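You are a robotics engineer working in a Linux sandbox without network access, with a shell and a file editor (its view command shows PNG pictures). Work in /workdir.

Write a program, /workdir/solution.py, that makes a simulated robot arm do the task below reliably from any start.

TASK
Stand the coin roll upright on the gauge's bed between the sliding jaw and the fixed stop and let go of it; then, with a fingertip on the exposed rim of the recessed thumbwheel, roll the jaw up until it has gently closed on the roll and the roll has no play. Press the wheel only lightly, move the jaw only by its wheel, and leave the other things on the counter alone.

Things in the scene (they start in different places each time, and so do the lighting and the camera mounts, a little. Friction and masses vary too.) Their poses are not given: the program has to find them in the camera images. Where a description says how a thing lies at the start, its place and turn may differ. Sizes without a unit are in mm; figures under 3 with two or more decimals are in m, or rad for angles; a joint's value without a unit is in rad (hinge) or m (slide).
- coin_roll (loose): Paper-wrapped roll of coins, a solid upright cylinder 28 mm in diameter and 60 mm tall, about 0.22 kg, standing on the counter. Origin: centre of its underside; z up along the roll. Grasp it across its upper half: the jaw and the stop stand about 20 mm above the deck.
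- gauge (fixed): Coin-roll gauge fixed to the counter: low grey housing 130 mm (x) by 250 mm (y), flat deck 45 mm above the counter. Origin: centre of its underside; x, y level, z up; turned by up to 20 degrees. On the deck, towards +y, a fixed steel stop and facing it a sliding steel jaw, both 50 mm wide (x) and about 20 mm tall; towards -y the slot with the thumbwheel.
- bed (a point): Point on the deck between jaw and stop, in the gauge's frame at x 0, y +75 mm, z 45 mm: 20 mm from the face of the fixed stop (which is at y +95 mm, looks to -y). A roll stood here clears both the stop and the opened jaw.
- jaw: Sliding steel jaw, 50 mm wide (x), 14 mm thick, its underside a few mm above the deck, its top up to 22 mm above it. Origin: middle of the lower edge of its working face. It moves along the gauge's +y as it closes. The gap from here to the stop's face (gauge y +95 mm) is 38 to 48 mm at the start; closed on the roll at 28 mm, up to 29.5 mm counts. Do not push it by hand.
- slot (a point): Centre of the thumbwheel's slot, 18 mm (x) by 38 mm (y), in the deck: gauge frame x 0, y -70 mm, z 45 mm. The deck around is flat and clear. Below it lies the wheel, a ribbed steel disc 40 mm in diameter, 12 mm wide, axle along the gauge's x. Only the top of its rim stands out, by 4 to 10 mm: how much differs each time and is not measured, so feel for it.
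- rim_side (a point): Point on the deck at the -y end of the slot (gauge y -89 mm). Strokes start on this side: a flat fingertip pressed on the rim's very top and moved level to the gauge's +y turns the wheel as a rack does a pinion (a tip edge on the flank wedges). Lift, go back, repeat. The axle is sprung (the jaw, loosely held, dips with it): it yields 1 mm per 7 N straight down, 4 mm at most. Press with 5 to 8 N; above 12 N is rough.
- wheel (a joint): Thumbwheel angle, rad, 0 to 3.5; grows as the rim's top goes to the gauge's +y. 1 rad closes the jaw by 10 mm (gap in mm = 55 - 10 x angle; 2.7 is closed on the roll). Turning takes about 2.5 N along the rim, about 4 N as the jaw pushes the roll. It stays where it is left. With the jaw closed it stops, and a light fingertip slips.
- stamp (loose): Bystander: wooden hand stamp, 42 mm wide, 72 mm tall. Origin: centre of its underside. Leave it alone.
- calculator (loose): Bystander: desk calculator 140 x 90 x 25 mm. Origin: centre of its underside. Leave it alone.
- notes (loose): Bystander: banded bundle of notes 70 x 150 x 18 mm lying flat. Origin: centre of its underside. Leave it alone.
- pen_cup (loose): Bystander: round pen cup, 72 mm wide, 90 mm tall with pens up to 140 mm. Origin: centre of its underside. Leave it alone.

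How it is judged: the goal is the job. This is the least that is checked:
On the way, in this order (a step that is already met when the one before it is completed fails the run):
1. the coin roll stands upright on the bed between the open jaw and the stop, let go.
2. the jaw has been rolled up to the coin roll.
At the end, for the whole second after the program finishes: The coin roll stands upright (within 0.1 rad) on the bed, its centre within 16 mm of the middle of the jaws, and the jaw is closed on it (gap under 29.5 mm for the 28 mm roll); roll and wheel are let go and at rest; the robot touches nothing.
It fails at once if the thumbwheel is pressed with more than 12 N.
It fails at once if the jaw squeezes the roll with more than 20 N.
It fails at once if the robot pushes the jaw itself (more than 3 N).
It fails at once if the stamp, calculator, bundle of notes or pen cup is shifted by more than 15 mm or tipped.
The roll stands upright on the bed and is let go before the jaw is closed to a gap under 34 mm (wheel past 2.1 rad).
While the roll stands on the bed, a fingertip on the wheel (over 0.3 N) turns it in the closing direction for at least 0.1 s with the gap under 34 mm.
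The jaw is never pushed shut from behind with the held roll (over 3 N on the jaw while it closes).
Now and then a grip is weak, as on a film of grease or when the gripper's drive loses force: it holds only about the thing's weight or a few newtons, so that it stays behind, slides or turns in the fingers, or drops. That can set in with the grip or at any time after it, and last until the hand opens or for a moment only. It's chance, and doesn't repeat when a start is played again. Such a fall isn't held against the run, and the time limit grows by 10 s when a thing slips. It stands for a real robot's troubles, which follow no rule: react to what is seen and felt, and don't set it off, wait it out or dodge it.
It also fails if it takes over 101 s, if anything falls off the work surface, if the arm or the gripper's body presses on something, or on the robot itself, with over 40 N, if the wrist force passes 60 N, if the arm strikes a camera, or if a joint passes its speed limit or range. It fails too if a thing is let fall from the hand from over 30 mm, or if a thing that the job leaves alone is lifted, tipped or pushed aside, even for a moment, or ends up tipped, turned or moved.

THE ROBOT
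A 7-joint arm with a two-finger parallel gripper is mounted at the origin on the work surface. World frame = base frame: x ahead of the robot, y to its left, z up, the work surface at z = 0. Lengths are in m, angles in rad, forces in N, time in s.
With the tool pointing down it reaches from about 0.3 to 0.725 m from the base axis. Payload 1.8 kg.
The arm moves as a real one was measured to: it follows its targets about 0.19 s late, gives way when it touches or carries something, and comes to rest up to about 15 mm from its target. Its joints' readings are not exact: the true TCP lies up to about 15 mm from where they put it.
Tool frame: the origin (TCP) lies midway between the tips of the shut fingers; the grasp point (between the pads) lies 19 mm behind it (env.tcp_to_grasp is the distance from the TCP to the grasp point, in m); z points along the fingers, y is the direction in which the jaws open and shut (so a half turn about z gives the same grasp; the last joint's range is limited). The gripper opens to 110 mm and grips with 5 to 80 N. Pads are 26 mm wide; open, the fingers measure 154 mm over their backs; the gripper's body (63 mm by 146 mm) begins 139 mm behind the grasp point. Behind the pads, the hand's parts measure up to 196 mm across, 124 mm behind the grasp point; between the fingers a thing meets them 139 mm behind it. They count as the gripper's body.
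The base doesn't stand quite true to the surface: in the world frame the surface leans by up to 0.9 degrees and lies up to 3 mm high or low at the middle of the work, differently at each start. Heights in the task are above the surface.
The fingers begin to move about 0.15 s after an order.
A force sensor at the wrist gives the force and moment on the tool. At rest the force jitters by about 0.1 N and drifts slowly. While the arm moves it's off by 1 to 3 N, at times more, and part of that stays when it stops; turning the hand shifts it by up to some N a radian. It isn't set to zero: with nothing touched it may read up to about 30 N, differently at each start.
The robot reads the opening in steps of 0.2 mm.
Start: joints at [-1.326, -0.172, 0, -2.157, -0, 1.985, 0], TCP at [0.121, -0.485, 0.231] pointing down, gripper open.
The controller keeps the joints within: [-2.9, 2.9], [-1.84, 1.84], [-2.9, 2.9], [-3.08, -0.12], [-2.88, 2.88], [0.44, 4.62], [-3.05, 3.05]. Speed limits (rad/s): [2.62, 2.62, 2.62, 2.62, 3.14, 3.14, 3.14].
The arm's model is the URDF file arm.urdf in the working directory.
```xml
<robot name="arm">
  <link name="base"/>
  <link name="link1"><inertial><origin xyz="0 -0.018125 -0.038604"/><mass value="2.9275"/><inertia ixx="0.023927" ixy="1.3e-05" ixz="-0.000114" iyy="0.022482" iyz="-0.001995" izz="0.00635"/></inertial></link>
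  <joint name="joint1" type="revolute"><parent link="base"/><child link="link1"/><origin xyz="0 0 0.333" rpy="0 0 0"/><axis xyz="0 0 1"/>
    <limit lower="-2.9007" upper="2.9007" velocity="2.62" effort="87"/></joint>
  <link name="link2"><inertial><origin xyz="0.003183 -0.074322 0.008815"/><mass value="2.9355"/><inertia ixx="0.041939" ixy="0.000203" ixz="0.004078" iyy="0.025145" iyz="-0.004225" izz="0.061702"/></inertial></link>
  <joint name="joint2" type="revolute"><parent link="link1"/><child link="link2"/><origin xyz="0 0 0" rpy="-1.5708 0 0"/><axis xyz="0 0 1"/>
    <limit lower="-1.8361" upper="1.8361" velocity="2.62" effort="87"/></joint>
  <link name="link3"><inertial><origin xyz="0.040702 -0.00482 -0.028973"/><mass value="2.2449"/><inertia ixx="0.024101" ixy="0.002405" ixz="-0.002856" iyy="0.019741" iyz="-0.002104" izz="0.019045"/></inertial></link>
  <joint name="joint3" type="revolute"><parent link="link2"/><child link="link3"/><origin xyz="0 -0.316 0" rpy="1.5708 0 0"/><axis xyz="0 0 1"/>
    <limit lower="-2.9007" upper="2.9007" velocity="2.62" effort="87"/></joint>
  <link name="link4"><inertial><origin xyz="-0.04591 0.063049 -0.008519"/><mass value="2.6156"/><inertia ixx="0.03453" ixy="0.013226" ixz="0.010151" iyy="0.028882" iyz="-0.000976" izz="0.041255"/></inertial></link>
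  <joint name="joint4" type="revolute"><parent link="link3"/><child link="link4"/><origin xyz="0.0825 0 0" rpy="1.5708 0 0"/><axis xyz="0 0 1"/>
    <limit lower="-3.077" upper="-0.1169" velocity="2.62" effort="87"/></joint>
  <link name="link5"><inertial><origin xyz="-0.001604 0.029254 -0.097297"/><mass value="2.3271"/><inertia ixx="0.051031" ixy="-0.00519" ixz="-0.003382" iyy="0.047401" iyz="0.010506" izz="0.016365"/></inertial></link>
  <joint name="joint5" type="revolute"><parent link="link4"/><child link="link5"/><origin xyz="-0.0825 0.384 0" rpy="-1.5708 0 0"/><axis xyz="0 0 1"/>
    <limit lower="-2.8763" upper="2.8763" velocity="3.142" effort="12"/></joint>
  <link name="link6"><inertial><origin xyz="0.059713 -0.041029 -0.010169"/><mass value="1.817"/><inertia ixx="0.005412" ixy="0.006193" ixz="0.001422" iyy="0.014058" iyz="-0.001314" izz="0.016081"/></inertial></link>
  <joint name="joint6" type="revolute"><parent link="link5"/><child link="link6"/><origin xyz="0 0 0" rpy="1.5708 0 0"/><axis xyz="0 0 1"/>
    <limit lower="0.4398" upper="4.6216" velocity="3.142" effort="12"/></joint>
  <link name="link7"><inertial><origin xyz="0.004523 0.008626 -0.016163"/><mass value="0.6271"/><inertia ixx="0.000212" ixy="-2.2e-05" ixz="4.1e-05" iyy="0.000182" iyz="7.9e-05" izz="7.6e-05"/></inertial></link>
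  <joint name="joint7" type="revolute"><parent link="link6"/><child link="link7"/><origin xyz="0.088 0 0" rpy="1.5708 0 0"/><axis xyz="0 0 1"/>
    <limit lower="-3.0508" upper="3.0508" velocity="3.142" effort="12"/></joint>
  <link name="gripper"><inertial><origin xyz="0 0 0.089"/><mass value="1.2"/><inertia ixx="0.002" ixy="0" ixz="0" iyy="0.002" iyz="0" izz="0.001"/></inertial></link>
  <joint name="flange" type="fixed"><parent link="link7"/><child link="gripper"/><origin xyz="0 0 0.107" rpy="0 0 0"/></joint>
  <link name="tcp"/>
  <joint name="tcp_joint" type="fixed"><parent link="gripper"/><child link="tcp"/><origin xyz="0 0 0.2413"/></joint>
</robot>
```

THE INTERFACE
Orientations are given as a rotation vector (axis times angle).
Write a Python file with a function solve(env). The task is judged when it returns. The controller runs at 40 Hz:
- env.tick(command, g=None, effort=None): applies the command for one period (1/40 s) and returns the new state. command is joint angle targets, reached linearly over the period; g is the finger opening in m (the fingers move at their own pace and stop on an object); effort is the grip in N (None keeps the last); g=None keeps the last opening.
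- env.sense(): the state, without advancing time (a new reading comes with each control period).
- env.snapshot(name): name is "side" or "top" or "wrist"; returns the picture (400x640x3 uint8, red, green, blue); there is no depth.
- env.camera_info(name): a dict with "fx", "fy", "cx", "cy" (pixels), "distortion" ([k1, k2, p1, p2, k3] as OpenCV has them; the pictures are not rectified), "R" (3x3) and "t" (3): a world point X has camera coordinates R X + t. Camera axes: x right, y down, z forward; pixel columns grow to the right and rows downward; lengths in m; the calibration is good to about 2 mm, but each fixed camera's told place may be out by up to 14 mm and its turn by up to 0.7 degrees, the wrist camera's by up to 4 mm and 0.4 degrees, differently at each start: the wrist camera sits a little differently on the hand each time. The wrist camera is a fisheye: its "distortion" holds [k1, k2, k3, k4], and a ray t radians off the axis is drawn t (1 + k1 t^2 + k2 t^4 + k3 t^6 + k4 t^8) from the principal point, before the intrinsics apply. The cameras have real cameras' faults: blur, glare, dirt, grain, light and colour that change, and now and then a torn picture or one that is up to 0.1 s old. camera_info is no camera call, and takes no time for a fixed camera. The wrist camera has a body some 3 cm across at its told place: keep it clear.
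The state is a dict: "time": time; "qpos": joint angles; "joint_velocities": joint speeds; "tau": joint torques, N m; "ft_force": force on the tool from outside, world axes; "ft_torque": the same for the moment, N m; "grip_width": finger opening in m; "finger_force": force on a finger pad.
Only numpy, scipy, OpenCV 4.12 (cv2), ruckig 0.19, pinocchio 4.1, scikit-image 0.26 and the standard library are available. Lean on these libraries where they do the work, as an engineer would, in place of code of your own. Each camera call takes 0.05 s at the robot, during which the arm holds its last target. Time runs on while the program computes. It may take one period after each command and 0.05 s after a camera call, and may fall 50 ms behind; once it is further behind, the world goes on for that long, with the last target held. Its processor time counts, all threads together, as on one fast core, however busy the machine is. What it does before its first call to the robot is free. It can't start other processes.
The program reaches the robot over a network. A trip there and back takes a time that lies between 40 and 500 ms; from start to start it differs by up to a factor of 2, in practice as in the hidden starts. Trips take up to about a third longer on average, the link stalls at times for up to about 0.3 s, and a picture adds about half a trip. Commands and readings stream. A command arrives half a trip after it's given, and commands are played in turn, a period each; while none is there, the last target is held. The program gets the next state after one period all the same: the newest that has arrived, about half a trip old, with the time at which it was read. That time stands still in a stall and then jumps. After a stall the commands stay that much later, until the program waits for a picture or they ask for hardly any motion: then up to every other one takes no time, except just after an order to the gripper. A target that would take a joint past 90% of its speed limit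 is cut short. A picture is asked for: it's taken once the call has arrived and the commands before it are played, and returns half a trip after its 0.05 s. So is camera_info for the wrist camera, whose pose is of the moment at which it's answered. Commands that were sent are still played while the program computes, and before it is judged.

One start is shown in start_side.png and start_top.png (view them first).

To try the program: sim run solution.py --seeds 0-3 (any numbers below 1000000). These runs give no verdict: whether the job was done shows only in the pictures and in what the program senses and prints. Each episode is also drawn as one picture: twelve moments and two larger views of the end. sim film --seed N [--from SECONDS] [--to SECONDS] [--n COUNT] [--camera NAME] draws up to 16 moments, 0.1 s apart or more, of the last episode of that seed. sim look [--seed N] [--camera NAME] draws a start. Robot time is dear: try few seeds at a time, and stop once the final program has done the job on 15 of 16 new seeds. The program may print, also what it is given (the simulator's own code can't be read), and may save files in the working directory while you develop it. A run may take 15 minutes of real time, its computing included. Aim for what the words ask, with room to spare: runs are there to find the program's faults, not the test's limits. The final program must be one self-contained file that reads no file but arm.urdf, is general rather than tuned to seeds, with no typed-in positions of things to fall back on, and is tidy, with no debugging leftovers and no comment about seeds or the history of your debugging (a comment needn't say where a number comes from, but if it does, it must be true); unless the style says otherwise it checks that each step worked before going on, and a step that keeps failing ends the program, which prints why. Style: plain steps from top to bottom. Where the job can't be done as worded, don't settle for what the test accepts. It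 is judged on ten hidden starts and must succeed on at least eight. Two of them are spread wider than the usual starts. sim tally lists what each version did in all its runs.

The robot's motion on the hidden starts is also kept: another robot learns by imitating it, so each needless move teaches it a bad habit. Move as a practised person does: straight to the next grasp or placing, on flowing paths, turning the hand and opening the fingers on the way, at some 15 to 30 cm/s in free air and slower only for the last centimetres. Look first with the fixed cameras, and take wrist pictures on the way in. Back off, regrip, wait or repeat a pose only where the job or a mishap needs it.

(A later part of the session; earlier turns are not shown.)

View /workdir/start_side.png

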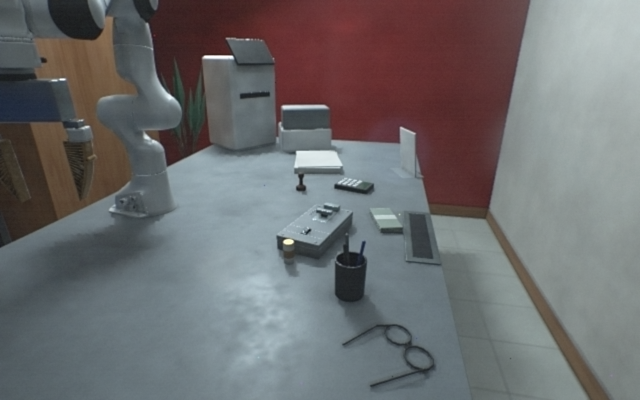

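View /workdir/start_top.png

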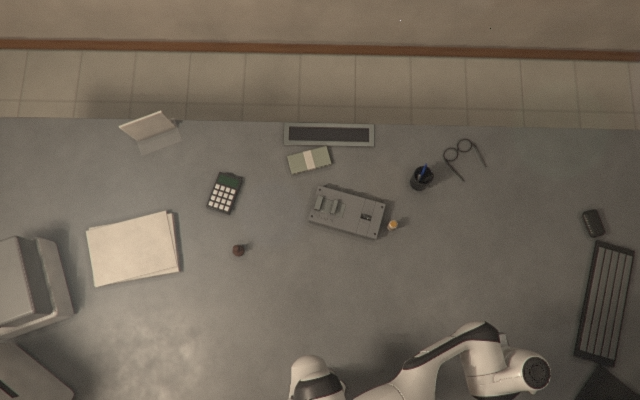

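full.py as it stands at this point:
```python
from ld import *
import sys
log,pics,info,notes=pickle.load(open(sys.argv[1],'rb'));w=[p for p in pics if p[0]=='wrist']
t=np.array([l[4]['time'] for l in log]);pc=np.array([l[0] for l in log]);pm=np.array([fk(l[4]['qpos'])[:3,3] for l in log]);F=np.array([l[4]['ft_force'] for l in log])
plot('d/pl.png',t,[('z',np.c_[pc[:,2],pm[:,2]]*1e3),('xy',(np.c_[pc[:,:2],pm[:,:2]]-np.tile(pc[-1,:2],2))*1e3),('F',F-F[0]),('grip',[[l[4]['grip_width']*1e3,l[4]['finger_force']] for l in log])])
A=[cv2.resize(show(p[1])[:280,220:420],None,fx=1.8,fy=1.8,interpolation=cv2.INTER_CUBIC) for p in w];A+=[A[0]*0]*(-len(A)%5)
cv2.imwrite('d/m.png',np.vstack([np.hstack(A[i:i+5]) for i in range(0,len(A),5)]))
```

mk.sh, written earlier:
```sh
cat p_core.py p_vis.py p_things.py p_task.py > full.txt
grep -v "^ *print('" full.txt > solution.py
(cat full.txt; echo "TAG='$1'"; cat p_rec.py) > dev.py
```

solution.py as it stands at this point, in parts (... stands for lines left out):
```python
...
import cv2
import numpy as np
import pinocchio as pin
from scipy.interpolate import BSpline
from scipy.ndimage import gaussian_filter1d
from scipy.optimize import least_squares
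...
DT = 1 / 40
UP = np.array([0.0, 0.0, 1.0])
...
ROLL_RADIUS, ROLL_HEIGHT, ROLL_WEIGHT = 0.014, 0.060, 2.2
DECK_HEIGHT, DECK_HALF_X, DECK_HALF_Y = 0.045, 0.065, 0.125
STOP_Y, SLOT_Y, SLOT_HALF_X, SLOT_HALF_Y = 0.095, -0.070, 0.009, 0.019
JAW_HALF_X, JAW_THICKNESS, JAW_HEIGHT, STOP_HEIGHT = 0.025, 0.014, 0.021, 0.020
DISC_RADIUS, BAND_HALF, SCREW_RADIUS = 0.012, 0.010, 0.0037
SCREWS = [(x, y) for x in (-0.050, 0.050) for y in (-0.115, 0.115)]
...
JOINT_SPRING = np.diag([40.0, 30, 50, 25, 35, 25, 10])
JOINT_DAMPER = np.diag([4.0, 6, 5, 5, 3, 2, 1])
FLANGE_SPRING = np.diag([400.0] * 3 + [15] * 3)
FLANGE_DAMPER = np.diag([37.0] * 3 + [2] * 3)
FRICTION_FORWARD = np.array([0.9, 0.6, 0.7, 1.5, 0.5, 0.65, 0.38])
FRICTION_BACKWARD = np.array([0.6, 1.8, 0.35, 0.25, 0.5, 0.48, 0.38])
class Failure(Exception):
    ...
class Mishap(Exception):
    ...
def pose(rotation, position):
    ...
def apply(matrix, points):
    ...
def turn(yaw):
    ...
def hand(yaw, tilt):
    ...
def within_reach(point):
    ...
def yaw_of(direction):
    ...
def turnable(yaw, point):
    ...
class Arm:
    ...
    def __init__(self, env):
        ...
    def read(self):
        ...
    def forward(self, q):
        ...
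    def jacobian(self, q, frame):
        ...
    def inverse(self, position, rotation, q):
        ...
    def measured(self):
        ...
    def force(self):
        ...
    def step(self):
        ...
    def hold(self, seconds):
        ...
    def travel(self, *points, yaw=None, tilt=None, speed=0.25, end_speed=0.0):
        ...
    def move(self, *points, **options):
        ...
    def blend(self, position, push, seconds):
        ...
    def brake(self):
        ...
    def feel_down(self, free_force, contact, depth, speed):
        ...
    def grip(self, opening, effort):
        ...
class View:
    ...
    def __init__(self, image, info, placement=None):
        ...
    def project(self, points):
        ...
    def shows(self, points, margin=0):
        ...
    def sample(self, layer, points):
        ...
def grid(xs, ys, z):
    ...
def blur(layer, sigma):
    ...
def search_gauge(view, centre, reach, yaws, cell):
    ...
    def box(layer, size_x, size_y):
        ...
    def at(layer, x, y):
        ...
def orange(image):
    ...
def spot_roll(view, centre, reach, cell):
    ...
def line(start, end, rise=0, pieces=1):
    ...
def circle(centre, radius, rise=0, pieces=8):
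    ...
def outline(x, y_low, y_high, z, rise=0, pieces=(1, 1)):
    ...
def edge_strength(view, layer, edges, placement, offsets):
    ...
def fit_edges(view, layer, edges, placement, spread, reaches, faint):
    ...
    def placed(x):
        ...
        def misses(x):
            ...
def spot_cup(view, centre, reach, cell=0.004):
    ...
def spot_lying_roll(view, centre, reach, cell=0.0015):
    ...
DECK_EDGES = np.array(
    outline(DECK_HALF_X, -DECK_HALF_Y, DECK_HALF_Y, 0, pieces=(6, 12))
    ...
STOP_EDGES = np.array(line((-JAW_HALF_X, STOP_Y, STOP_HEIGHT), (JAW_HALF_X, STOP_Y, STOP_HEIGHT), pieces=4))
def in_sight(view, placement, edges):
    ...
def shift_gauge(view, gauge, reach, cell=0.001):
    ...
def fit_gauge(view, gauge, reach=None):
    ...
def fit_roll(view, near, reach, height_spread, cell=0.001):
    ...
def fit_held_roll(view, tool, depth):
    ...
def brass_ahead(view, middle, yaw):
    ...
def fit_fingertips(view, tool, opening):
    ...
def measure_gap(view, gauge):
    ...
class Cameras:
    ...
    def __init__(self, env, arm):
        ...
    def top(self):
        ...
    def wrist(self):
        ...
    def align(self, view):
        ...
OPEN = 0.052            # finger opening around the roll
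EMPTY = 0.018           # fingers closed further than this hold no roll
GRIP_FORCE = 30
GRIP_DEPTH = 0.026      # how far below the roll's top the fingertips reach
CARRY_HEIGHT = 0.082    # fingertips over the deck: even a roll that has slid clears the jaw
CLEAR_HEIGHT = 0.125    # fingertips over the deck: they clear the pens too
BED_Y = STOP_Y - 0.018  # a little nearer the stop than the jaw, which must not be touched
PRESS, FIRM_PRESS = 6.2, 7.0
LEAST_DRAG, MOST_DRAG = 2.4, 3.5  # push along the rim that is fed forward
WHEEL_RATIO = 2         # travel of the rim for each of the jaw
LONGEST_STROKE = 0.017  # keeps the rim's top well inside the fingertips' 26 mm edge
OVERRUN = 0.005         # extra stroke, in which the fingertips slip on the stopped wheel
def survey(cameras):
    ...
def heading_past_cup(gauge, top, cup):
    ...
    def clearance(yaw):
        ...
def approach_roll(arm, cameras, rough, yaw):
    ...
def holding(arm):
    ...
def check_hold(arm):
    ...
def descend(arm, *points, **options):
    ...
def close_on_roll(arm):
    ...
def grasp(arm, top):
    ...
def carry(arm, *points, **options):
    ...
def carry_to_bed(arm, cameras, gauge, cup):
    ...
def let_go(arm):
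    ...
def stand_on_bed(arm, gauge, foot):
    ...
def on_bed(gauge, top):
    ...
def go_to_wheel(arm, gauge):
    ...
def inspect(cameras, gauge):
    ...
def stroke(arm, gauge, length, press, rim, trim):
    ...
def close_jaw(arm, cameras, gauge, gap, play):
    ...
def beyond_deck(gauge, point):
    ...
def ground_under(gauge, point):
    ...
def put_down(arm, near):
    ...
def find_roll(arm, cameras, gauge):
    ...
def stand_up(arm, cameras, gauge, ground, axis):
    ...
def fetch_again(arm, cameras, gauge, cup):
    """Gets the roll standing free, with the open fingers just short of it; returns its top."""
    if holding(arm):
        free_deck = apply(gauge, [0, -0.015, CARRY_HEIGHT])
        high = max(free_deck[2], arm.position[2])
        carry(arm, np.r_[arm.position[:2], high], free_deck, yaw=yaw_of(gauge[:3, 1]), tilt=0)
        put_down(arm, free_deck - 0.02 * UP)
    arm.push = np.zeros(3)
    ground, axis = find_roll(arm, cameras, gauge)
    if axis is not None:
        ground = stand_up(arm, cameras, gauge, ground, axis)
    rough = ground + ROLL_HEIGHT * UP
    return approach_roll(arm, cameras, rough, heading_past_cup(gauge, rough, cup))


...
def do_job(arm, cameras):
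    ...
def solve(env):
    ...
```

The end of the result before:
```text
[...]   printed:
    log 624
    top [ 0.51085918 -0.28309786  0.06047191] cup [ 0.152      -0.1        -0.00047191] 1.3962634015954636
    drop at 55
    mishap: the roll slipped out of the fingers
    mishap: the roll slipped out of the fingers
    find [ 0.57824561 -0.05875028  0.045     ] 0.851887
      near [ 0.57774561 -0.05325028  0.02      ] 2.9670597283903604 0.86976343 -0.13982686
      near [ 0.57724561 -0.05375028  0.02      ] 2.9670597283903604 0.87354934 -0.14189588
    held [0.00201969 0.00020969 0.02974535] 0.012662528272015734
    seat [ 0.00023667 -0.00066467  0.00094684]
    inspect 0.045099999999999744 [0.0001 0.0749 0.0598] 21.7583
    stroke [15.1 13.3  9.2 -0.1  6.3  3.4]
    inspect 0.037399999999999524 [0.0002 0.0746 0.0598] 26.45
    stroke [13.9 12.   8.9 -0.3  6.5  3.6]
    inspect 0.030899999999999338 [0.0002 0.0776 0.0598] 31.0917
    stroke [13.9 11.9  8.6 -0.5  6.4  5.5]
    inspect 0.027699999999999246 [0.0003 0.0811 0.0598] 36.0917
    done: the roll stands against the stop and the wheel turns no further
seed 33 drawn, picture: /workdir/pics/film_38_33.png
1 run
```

```bash
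cd /workdir; python3 full.py d/m_3407.pkl
```

View /workdir/d/pl.png

View /workdir/d/m.png

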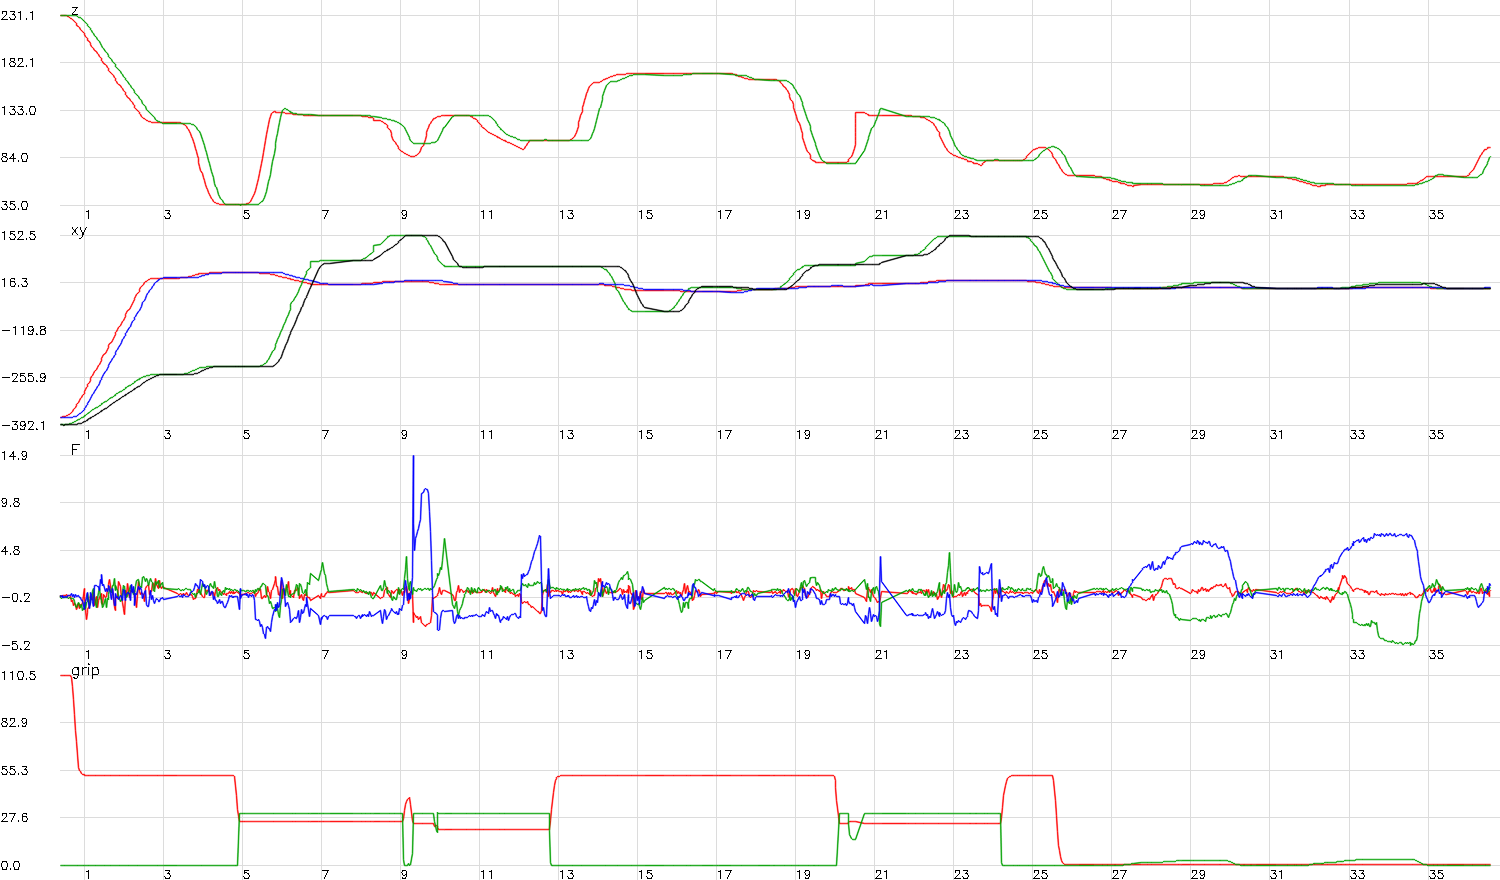

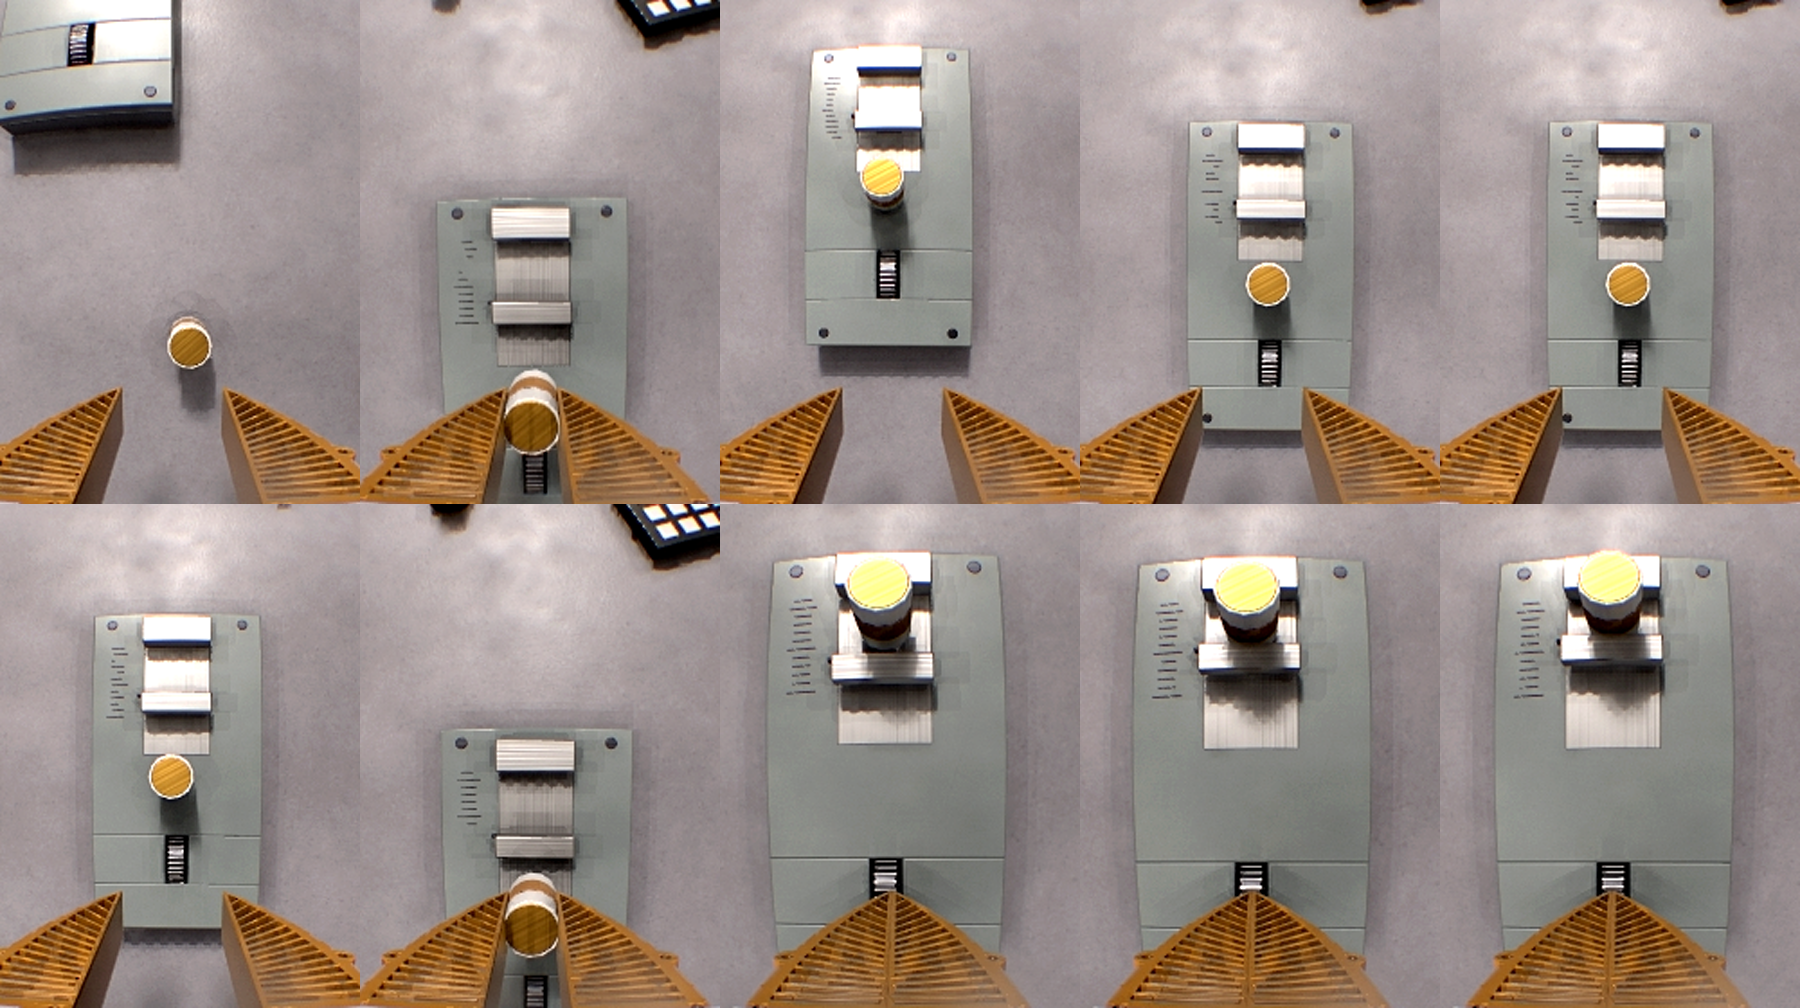

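```bash
cd /workdir; python3 - <<'E'
s=open('p_task.py').read()
s=s.replace('''        high = max(free_deck[2], arm.position[2])
        carry(arm, np.r_[arm.position[:2], high], free_deck, yaw=yaw_of(gauge[:3, 1]), tilt=0)
''','''        carry(arm, np.r_[arm.position[:2], max(free_deck[2] + 0.01, arm.position[2])])
        carry(arm, free_deck, yaw=yaw_of(gauge[:3, 1]), tilt=0)
''')
open('p_task.py','w').write(s)
E
sh mk.sh n; sed -n 330,565p solution.py; sim run solution.py --seeds 1000-1007
```

```text


def edge_strength(view, layer, edges, placement, offsets):
    """How strongly each edge shows when it is shifted to its left by each of the offsets."""
    start, end, rise = edges[:, :3], edges[:, 3:6], edges[:, 6:]
    left = np.cross(UP, end - start)
    left /= np.linalg.norm(left, axis=1, keepdims=True)
    points = np.linspace(start, end, 7)[:, :, None] + offsets[:, None] * left[:, None]
    values = view.sample(layer, apply(placement, points).reshape(-1, len(offsets), 3))
    profile = values.reshape(7, len(edges), -1).mean(axis=0)
    step = offsets[1] - offsets[0]
    slope = gaussian_filter1d(profile, 0.0006 / step, axis=1, order=1, mode="nearest") * 0.002 / step
    return np.where(rise == 0, np.abs(slope), slope * rise), left


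def fit_edges(view, layer, edges, placement, spread, reaches, faint):
    """Moves a model until its edges lie on the picture's. Returns it and the share of edges found.

    spread: how far the model may be off, along and about its axes. faint: a weak edge's strength.
    """
    def placed(x):
        return placement @ pose(pin.exp3(x[3:] * spread[3:]), x[:3] * spread[:3])

    edges, spread, x = np.array(edges), np.array(spread), np.zeros(6)
    middle = (edges[:, :3] + edges[:, 3:6]) / 2
    for reach in reaches:
        now, offsets = placed(x), np.arange(-reach - 0.002, reach + 0.002, 0.0001)
        strength, left = edge_strength(view, layer, edges, now, offsets)
        peak = np.argmax(strength * np.exp(-0.5 * (offsets / reach) ** 2), axis=1)
        weight = np.clip(strength[np.arange(len(edges)), peak] / faint, 0, 1)
        seen = view.project(apply(now, middle + offsets[peak, None] * left))
        along = view.project(apply(now, edges[:, 3:6])) - view.project(apply(now, edges[:, :3]))
        across = along[:, ::-1] * [1, -1] / np.linalg.norm(along, axis=1, keepdims=True)

        def misses(x):
            return np.sum((view.project(apply(placed(x), middle)) - seen) * across, axis=1)

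        scale = max(0.4, reach * 250)
        for _ in range(3):
            trust = weight / np.sqrt(1 + (misses(x) / scale) ** 2) / 0.5
            x = least_squares(lambda x: np.r_[misses(x) * trust, x], x, method="lm", max_nfev=14).x
    return placed(x), np.mean((np.abs(misses(x)) < 0.8) & (weight > 0.5))


def spot_cup(view, centre, reach, cell=0.004):
    """The place near centre where a round patch of the pen cup's size is darkest against all around."""
    plane = centre + grid(*(np.arange(-r, r, cell) for r in reach), 0)
    shade = blur(view.sample(view.shade, plane), 0.014 / cell)
    shifts = [np.round(turn(a)[:2, 0] * 0.07 / cell).astype(int) for a in np.arange(12) * np.pi / 6]
    score = np.sort([np.roll(shade, shift, axis=(0, 1)) for shift in shifts], axis=0)[2] - shade
    return plane[np.unravel_index(score.argmax(), score.shape)]


def spot_lying_roll(view, centre, reach, cell=0.0015):
    """The middle and the axis's yaw of a brown band with white ends, and how well each matches."""
    plane = centre + grid(*(np.arange(-r, r, cell) for r in np.add(reach, 0.042)), 0)
    tint, shade = view.sample(orange(view.image), plane), view.sample(view.shade, plane)
    half = round(0.042 / cell)
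    patch = grid(*[np.arange(-half, half + 1) * cell] * 2, 0)
    places = plane[half:-half, half:-half]
    shown = view.shows(places, margin=10)
    best_score, best = -np.inf, None
    for yaw in np.radians(np.arange(0, 180, 5)):
        along, across, _ = np.moveaxis(np.abs(patch @ turn(yaw)), -1, 0)
        body = (along < ROLL_HEIGHT / 2) & (across < ROLL_RADIUS)
        band, ends = (cv2.matchTemplate(layer, blur((body & part).astype(np.float32), 1), cv2.TM_CCOEFF_NORMED)
                      for layer, part in ((tint, along < BAND_HALF), (shade, along > BAND_HALF)))
        score = (band + 0.5 * ends) * shown
        if score.max() > best_score:
            k = np.unravel_index(score.argmax(), score.shape)
            best_score, best = score[k], (places[k], yaw, band[k], ends[k])
    return best


# ---------------------------------------------------------------- the things in wrist pictures

DECK_EDGES = np.array(
    outline(DECK_HALF_X, -DECK_HALF_Y, DECK_HALF_Y, 0, pieces=(6, 12))
    + outline(SLOT_HALF_X, SLOT_Y - SLOT_HALF_Y, SLOT_Y + SLOT_HALF_Y, 0, rise=-1, pieces=(1, 4))
    + sum((circle(np.array([x, y, 0]), SCREW_RADIUS) for x, y in SCREWS), []))
STOP_EDGES = np.array(line((-JAW_HALF_X, STOP_Y, STOP_HEIGHT), (JAW_HALF_X, STOP_Y, STOP_HEIGHT), pieces=4))


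def in_sight(view, placement, edges):
    return edges[view.shows(apply(placement, (edges[:, :3] + edges[:, 3:6]) / 2))]


def shift_gauge(view, gauge, reach, cell=0.001):
    """The level shift and turn of the gauge, within reach, at which its edges show best."""
    inner = round(reach / cell)
    half = np.round(np.array([DECK_HALF_X, DECK_HALF_Y]) / cell).astype(int) + inner + 2
    plane = grid(np.arange(-half[0], half[0] + 1) * cell, np.arange(-half[1], half[1] + 1) * cell, 0)
    edges = in_sight(view, gauge, DECK_EDGES)
    best_score, best = -np.inf, None
    for yaw in np.radians(np.arange(-4, 5)):
        turned = gauge @ pose(turn(yaw), np.zeros(3))
        shade = blur(view.sample(view.shade, apply(turned, plane)), 1)
        slopes = np.gradient(shade)
        score = 0
        for edge in edges:
            left = np.cross(UP, edge[3:6] - edge[:3])
            corners = np.round(np.linspace(edge[:2], edge[3:5], 5) / cell).astype(int) + half - inner
            slope = sum(slopes[k][i:i + 2 * inner + 1, j:j + 2 * inner + 1] * float(left[k])
                        for i, j in corners for k in (0, 1) if left[k]) / float(5 * np.linalg.norm(left))
            score = score + np.tanh((slope * edge[6] if edge[6] else np.abs(slope)) / 0.02)
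        if score.max() > best_score:
            offset = (np.array(np.unravel_index(score.argmax(), score.shape)) - inner) * cell
            best_score, best = score.max(), turned @ pose(np.eye(3), np.r_[offset, 0])
    return best


def fit_gauge(view, gauge, reach=None):
    """The gauge's pose in a wrist picture, searched for within reach if given; None if not seen."""
    if reach:
        gauge = shift_gauge(view, gauge, reach)
    edges = in_sight(view, gauge, np.vstack([DECK_EDGES, STOP_EDGES]))
    gauge, share = fit_edges(view, view.shade, edges, gauge, [0.005, 0.005, 0.006, 0.01, 0.01, 0.02],
                             [0.004, 0.003, 0.002, 0.001], faint=0.04)
    return gauge if share > 0.55 else None


def fit_roll(view, near, reach, height_spread, cell=0.001):
    """The centre of the brass disc on the standing roll's top, within reach of near; None if not seen."""
    half, layer = round(0.017 / cell), orange(view.image)
    plane = near + grid(*[np.arange(-reach - half * cell, reach + half * cell, cell)] * 2, 0)
    disc = np.linalg.norm(grid(*[np.arange(-half, half + 1) * cell] * 2, 0), axis=-1) < DISC_RADIUS
    places = plane[half:-half, half:-half]
    score = cv2.matchTemplate(view.sample(layer, plane), disc.astype(np.float32), cv2.TM_CCOEFF_NORMED)
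    score *= (score == cv2.dilate(score, np.ones((9, 9)))) & view.shows(places)
    rough = places[np.unravel_index(score.argmax(), score.shape)]
    top, share = fit_edges(view, layer, circle(np.zeros(3), DISC_RADIUS, rise=1, pieces=24), pose(np.eye(3), rough),
                           [0.005, 0.005, height_spread, 0, 0, 0], [0.003, 0.002, 0.001], faint=0.08)
    return top[:3, 3] if share > 0.6 else None


def fit_held_roll(view, tool, depth):
    """The pose of the roll's foot in the fingers, by its disc and its paper band; None if not seen."""
    edges = circle(ROLL_HEIGHT * UP, DISC_RADIUS, rise=1, pieces=24)
    for side in (-1, 1):
        band = circle((ROLL_HEIGHT / 2 + side * BAND_HALF) * UP, ROLL_RADIUS, rise=-side, pieces=36)
        edges += band[-4:] + band[:5]
    layer, best_share, best = orange(view.image), 0.65, None
    for slid in (-0.003, 0.008, 0.018):
        foot = pose(turn(yaw_of(tool[:3, 0])), apply(tool, [0, 0, ROLL_HEIGHT - depth + slid]))
        foot, share = fit_edges(view, layer, edges, foot, [0.004, 0.002, 0.006, 0, 0.04, 0],
                                [0.005, 0.002, 0.001], faint=0.08)
        if share > best_share:
            best_share, best = share + 0.1, foot
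    return best


def brass_ahead(view, middle, yaw):
    """How orange the lying roll's end towards yaw is against its band: only its top is brass."""
    strip = middle + grid(np.arange(-0.005, 0.046, 0.001), np.linspace(-0.004, 0.004, 5), 0) @ turn(yaw).T
    tint = gaussian_filter1d(view.sample(orange(view.image), strip).mean(axis=1), 1.5)
    return tint[27:].max() / max(tint[:10].max(), 0.1)


def fit_fingertips(view, tool, opening):
    """The tool's pose by the outline of its open fingertips; None if not seen."""
    y = opening / 2
    edges = (line((0.010, y, 0), (-0.010, y, 0), -1, 3) + line((-0.010, -y, 0), (0.010, -y, 0), -1, 3)
             + line((0.0072, y + 0.015, 0), (0.0123, y + 0.003, 0), -1, 2)
             + line((0.0123, -y - 0.003, 0), (0.0072, -y - 0.015, 0), -1, 2))
    layer = orange(view.image) - 0.3 * view.shade
    seen, share = fit_edges(view, layer, edges, tool, [0.003, 0.003, 0.002, 0, 0, 0],
                            [0.006, 0.003, 0.001], faint=0.06)
    return seen if share > 0.7 else None


def measure_gap(view, gauge):
    """The gap between the jaw and the stop, from the edges of the jaw's top seen from behind."""
    back, x = STOP_Y - JAW_THICKNESS, JAW_HALF_X - 0.002
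    edges = np.array(line((-x, back, JAW_HEIGHT), (x, back, JAW_HEIGHT), rise=1, pieces=4)
                     + line((-x, STOP_Y, JAW_HEIGHT), (x, STOP_Y, JAW_HEIGHT), pieces=6)[::5])
    offsets = np.arange(-0.054, -0.023, 0.0001)
    light = view.image.astype(np.float32).mean(axis=2)
    light /= np.median(view.sample(light, apply(gauge, grid([-x, 0, x], np.linspace(0, STOP_Y, 20), 0))))
    strength, _ = edge_strength(view, light, edges, gauge, offsets)
    score = strength[:4].mean(axis=0) + 0.5 * strength[4:].mean(axis=0)
    return -offsets[score.argmax()] if score.max() > 0.08 else None


class Cameras:
    """Takes pictures and places them in the arm's frame."""

    def __init__(self, env, arm):
        self.env, self.arm = env, arm
        self.top_info, self.wrist_info = env.camera_info("top"), env.camera_info("wrist")
        self.mount = np.linalg.inv(pose(self.wrist_info["R"], self.wrist_info["t"]) @ arm.measured())

    def top(self):
        return View(self.env.snapshot("top"), self.top_info)

    def wrist(self):
        self.arm.hold(0.15)
        image = self.env.snapshot("wrist")
        self.arm.read()
        return View(image, self.wrist_info, self.arm.measured() @ self.mount)

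    def align(self, view):
        """Corrects the camera's place on the hand by where it sees the open fingertips."""
        tool = self.arm.measured()
        seen = fit_fingertips(view, tool, self.arm.state["grip_width"])
        if seen is not None:
            self.mount = np.linalg.inv(seen) @ tool @ self.mount
        return View(view.image, self.wrist_info, tool @ self.mount)


# ---------------------------------------------------------------- the steps

OPEN = 0.052            # finger opening around the roll
EMPTY = 0.018           # fingers closed further than this hold no roll
GRIP_FORCE = 30
GRIP_DEPTH = 0.026      # how far below the roll's top the fingertips reach
CARRY_HEIGHT = 0.082    # fingertips over the deck: even a roll that has slid clears the jaw
CLEAR_HEIGHT = 0.125    # fingertips over the deck: they clear the pens too
BED_Y = STOP_Y - 0.018  # a little nearer the stop than the jaw, which must not be touched
PRESS, FIRM_PRESS = 6.2, 7.0
LEAST_DRAG, MOST_DRAG = 2.4, 3.5  # push along the rim that is fed forward
WHEEL_RATIO = 2         # travel of the rim for each of the jaw
LONGEST_STROKE = 0.017  # keeps the rim's top well inside the fingertips' 26 mm edge
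OVERRUN = 0.005         # extra stroke, in which the fingertips slip on the stopped wheel


def survey(cameras):
    """The gauge's pose, the roll's top and the pen cup's place, roughly, from the top camera."""
    for _ in range(3):
        view = cameras.top()
        gauge, gauge_score = search_gauge(view, np.array([0.52, 0, DECK_HEIGHT]), (0.24, 0.36),
                                          np.radians(np.arange(-35, 36, 2.5)), 0.003)
        top, roll_score = spot_roll(view, np.array([0.5, 0, ROLL_HEIGHT]), (0.25, 0.52), 0.003)
        if gauge_score > 5 and roll_score > 0.07:
            return gauge, top, spot_cup(view, top, (0.28, 0.28))
    raise Failure("the top camera does not show the gauge and the roll")

seed 1000: ran (24.16 s, 0.53 s of it while the program computed)
  peaks (forces smoothed over 0.04 s; joint_speed as a share of its limit): {'wrist_N': 8.04, 'joint_speed': 0.37}
  printed:
    done: the roll stands against the stop and the wheel turns no further
seed 1001: ran (31.19 s, 0.64 s of it while the program computed)
  peaks (forces smoothed over 0.04 s; joint_speed as a share of its limit): {'wrist_N': 7.85, 'joint_speed': 0.41}
  printed:
    done: the roll stands against the stop and the wheel turns no further
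seed 1002: ran (25.08 s, 0.48 s of it while the program computed)
  peaks (forces smoothed over 0.04 s; joint_speed as a share of its limit): {'wrist_N': 8.5, 'joint_speed': 0.38}
  printed:
    done: the roll stands against the stop and the wheel turns no further
seed 1003: ran (28.67 s, 0.56 s of it while the program computed)
  peaks (forces smoothed over 0.04 s; joint_speed as a share of its limit): {'wrist_N': 7.82, 'joint_speed': 0.37}
  printed:
    done: the roll stands against the stop and the wheel turns no further
seed 1004: ran (29.77 s, 0.84 s of it while the program computed)
  peaks (forces smoothed over 0.04 s; joint_speed as a share of its limit): {'wrist_N': 7.83, 'joint_speed': 0.38}
  printed:
    done: the roll stands against the stop and the wheel turns no further
seed 1005: ran (25.32 s, 0.48 s of it while the program computed)
  peaks (forces smoothed over 0.04 s; joint_speed as a share of its limit): {'wrist_N': 8.51, 'joint_speed': 0.26}
  printed:
    done: the roll stands against the stop and the wheel turns no further
seed 1006: ran (24.58 s, 0.5 s of it while the program computed)
  peaks (forces smoothed over 0.04 s; joint_speed as a share of its limit): {'wrist_N': 7.89, 'joint_speed': 0.36}
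  printed:
    done: the roll stands against the stop and the wheel turns no further
seed 1007: ran (28.85 s, 0.52 s of it while the program computed)
  peaks (forces smoothed over 0.04 s; joint_speed as a share of its limit): {'wrist_N': 7.76, 'joint_speed': 0.32}
  printed:
    done: the roll stands against the stop and the wheel turns no further
seed 1000 drawn, picture: /workdir/pics/film_46_1000.png
seed 1001 drawn, picture: /workdir/pics/film_46_1001.png
seed 1002 drawn, picture: /workdir/pics/film_46_1002.png
seed 1003 drawn, picture: /workdir/pics/film_46_1003.png
seed 1004 drawn, picture: /workdir/pics/film_46_1004.png
seed 1005 drawn, picture: /workdir/pics/film_46_1005.png
seed 1006 drawn, picture: /workdir/pics/film_46_1006.png
seed 1007 drawn, picture: /workdir/pics/film_46_1007.png
8 run
```

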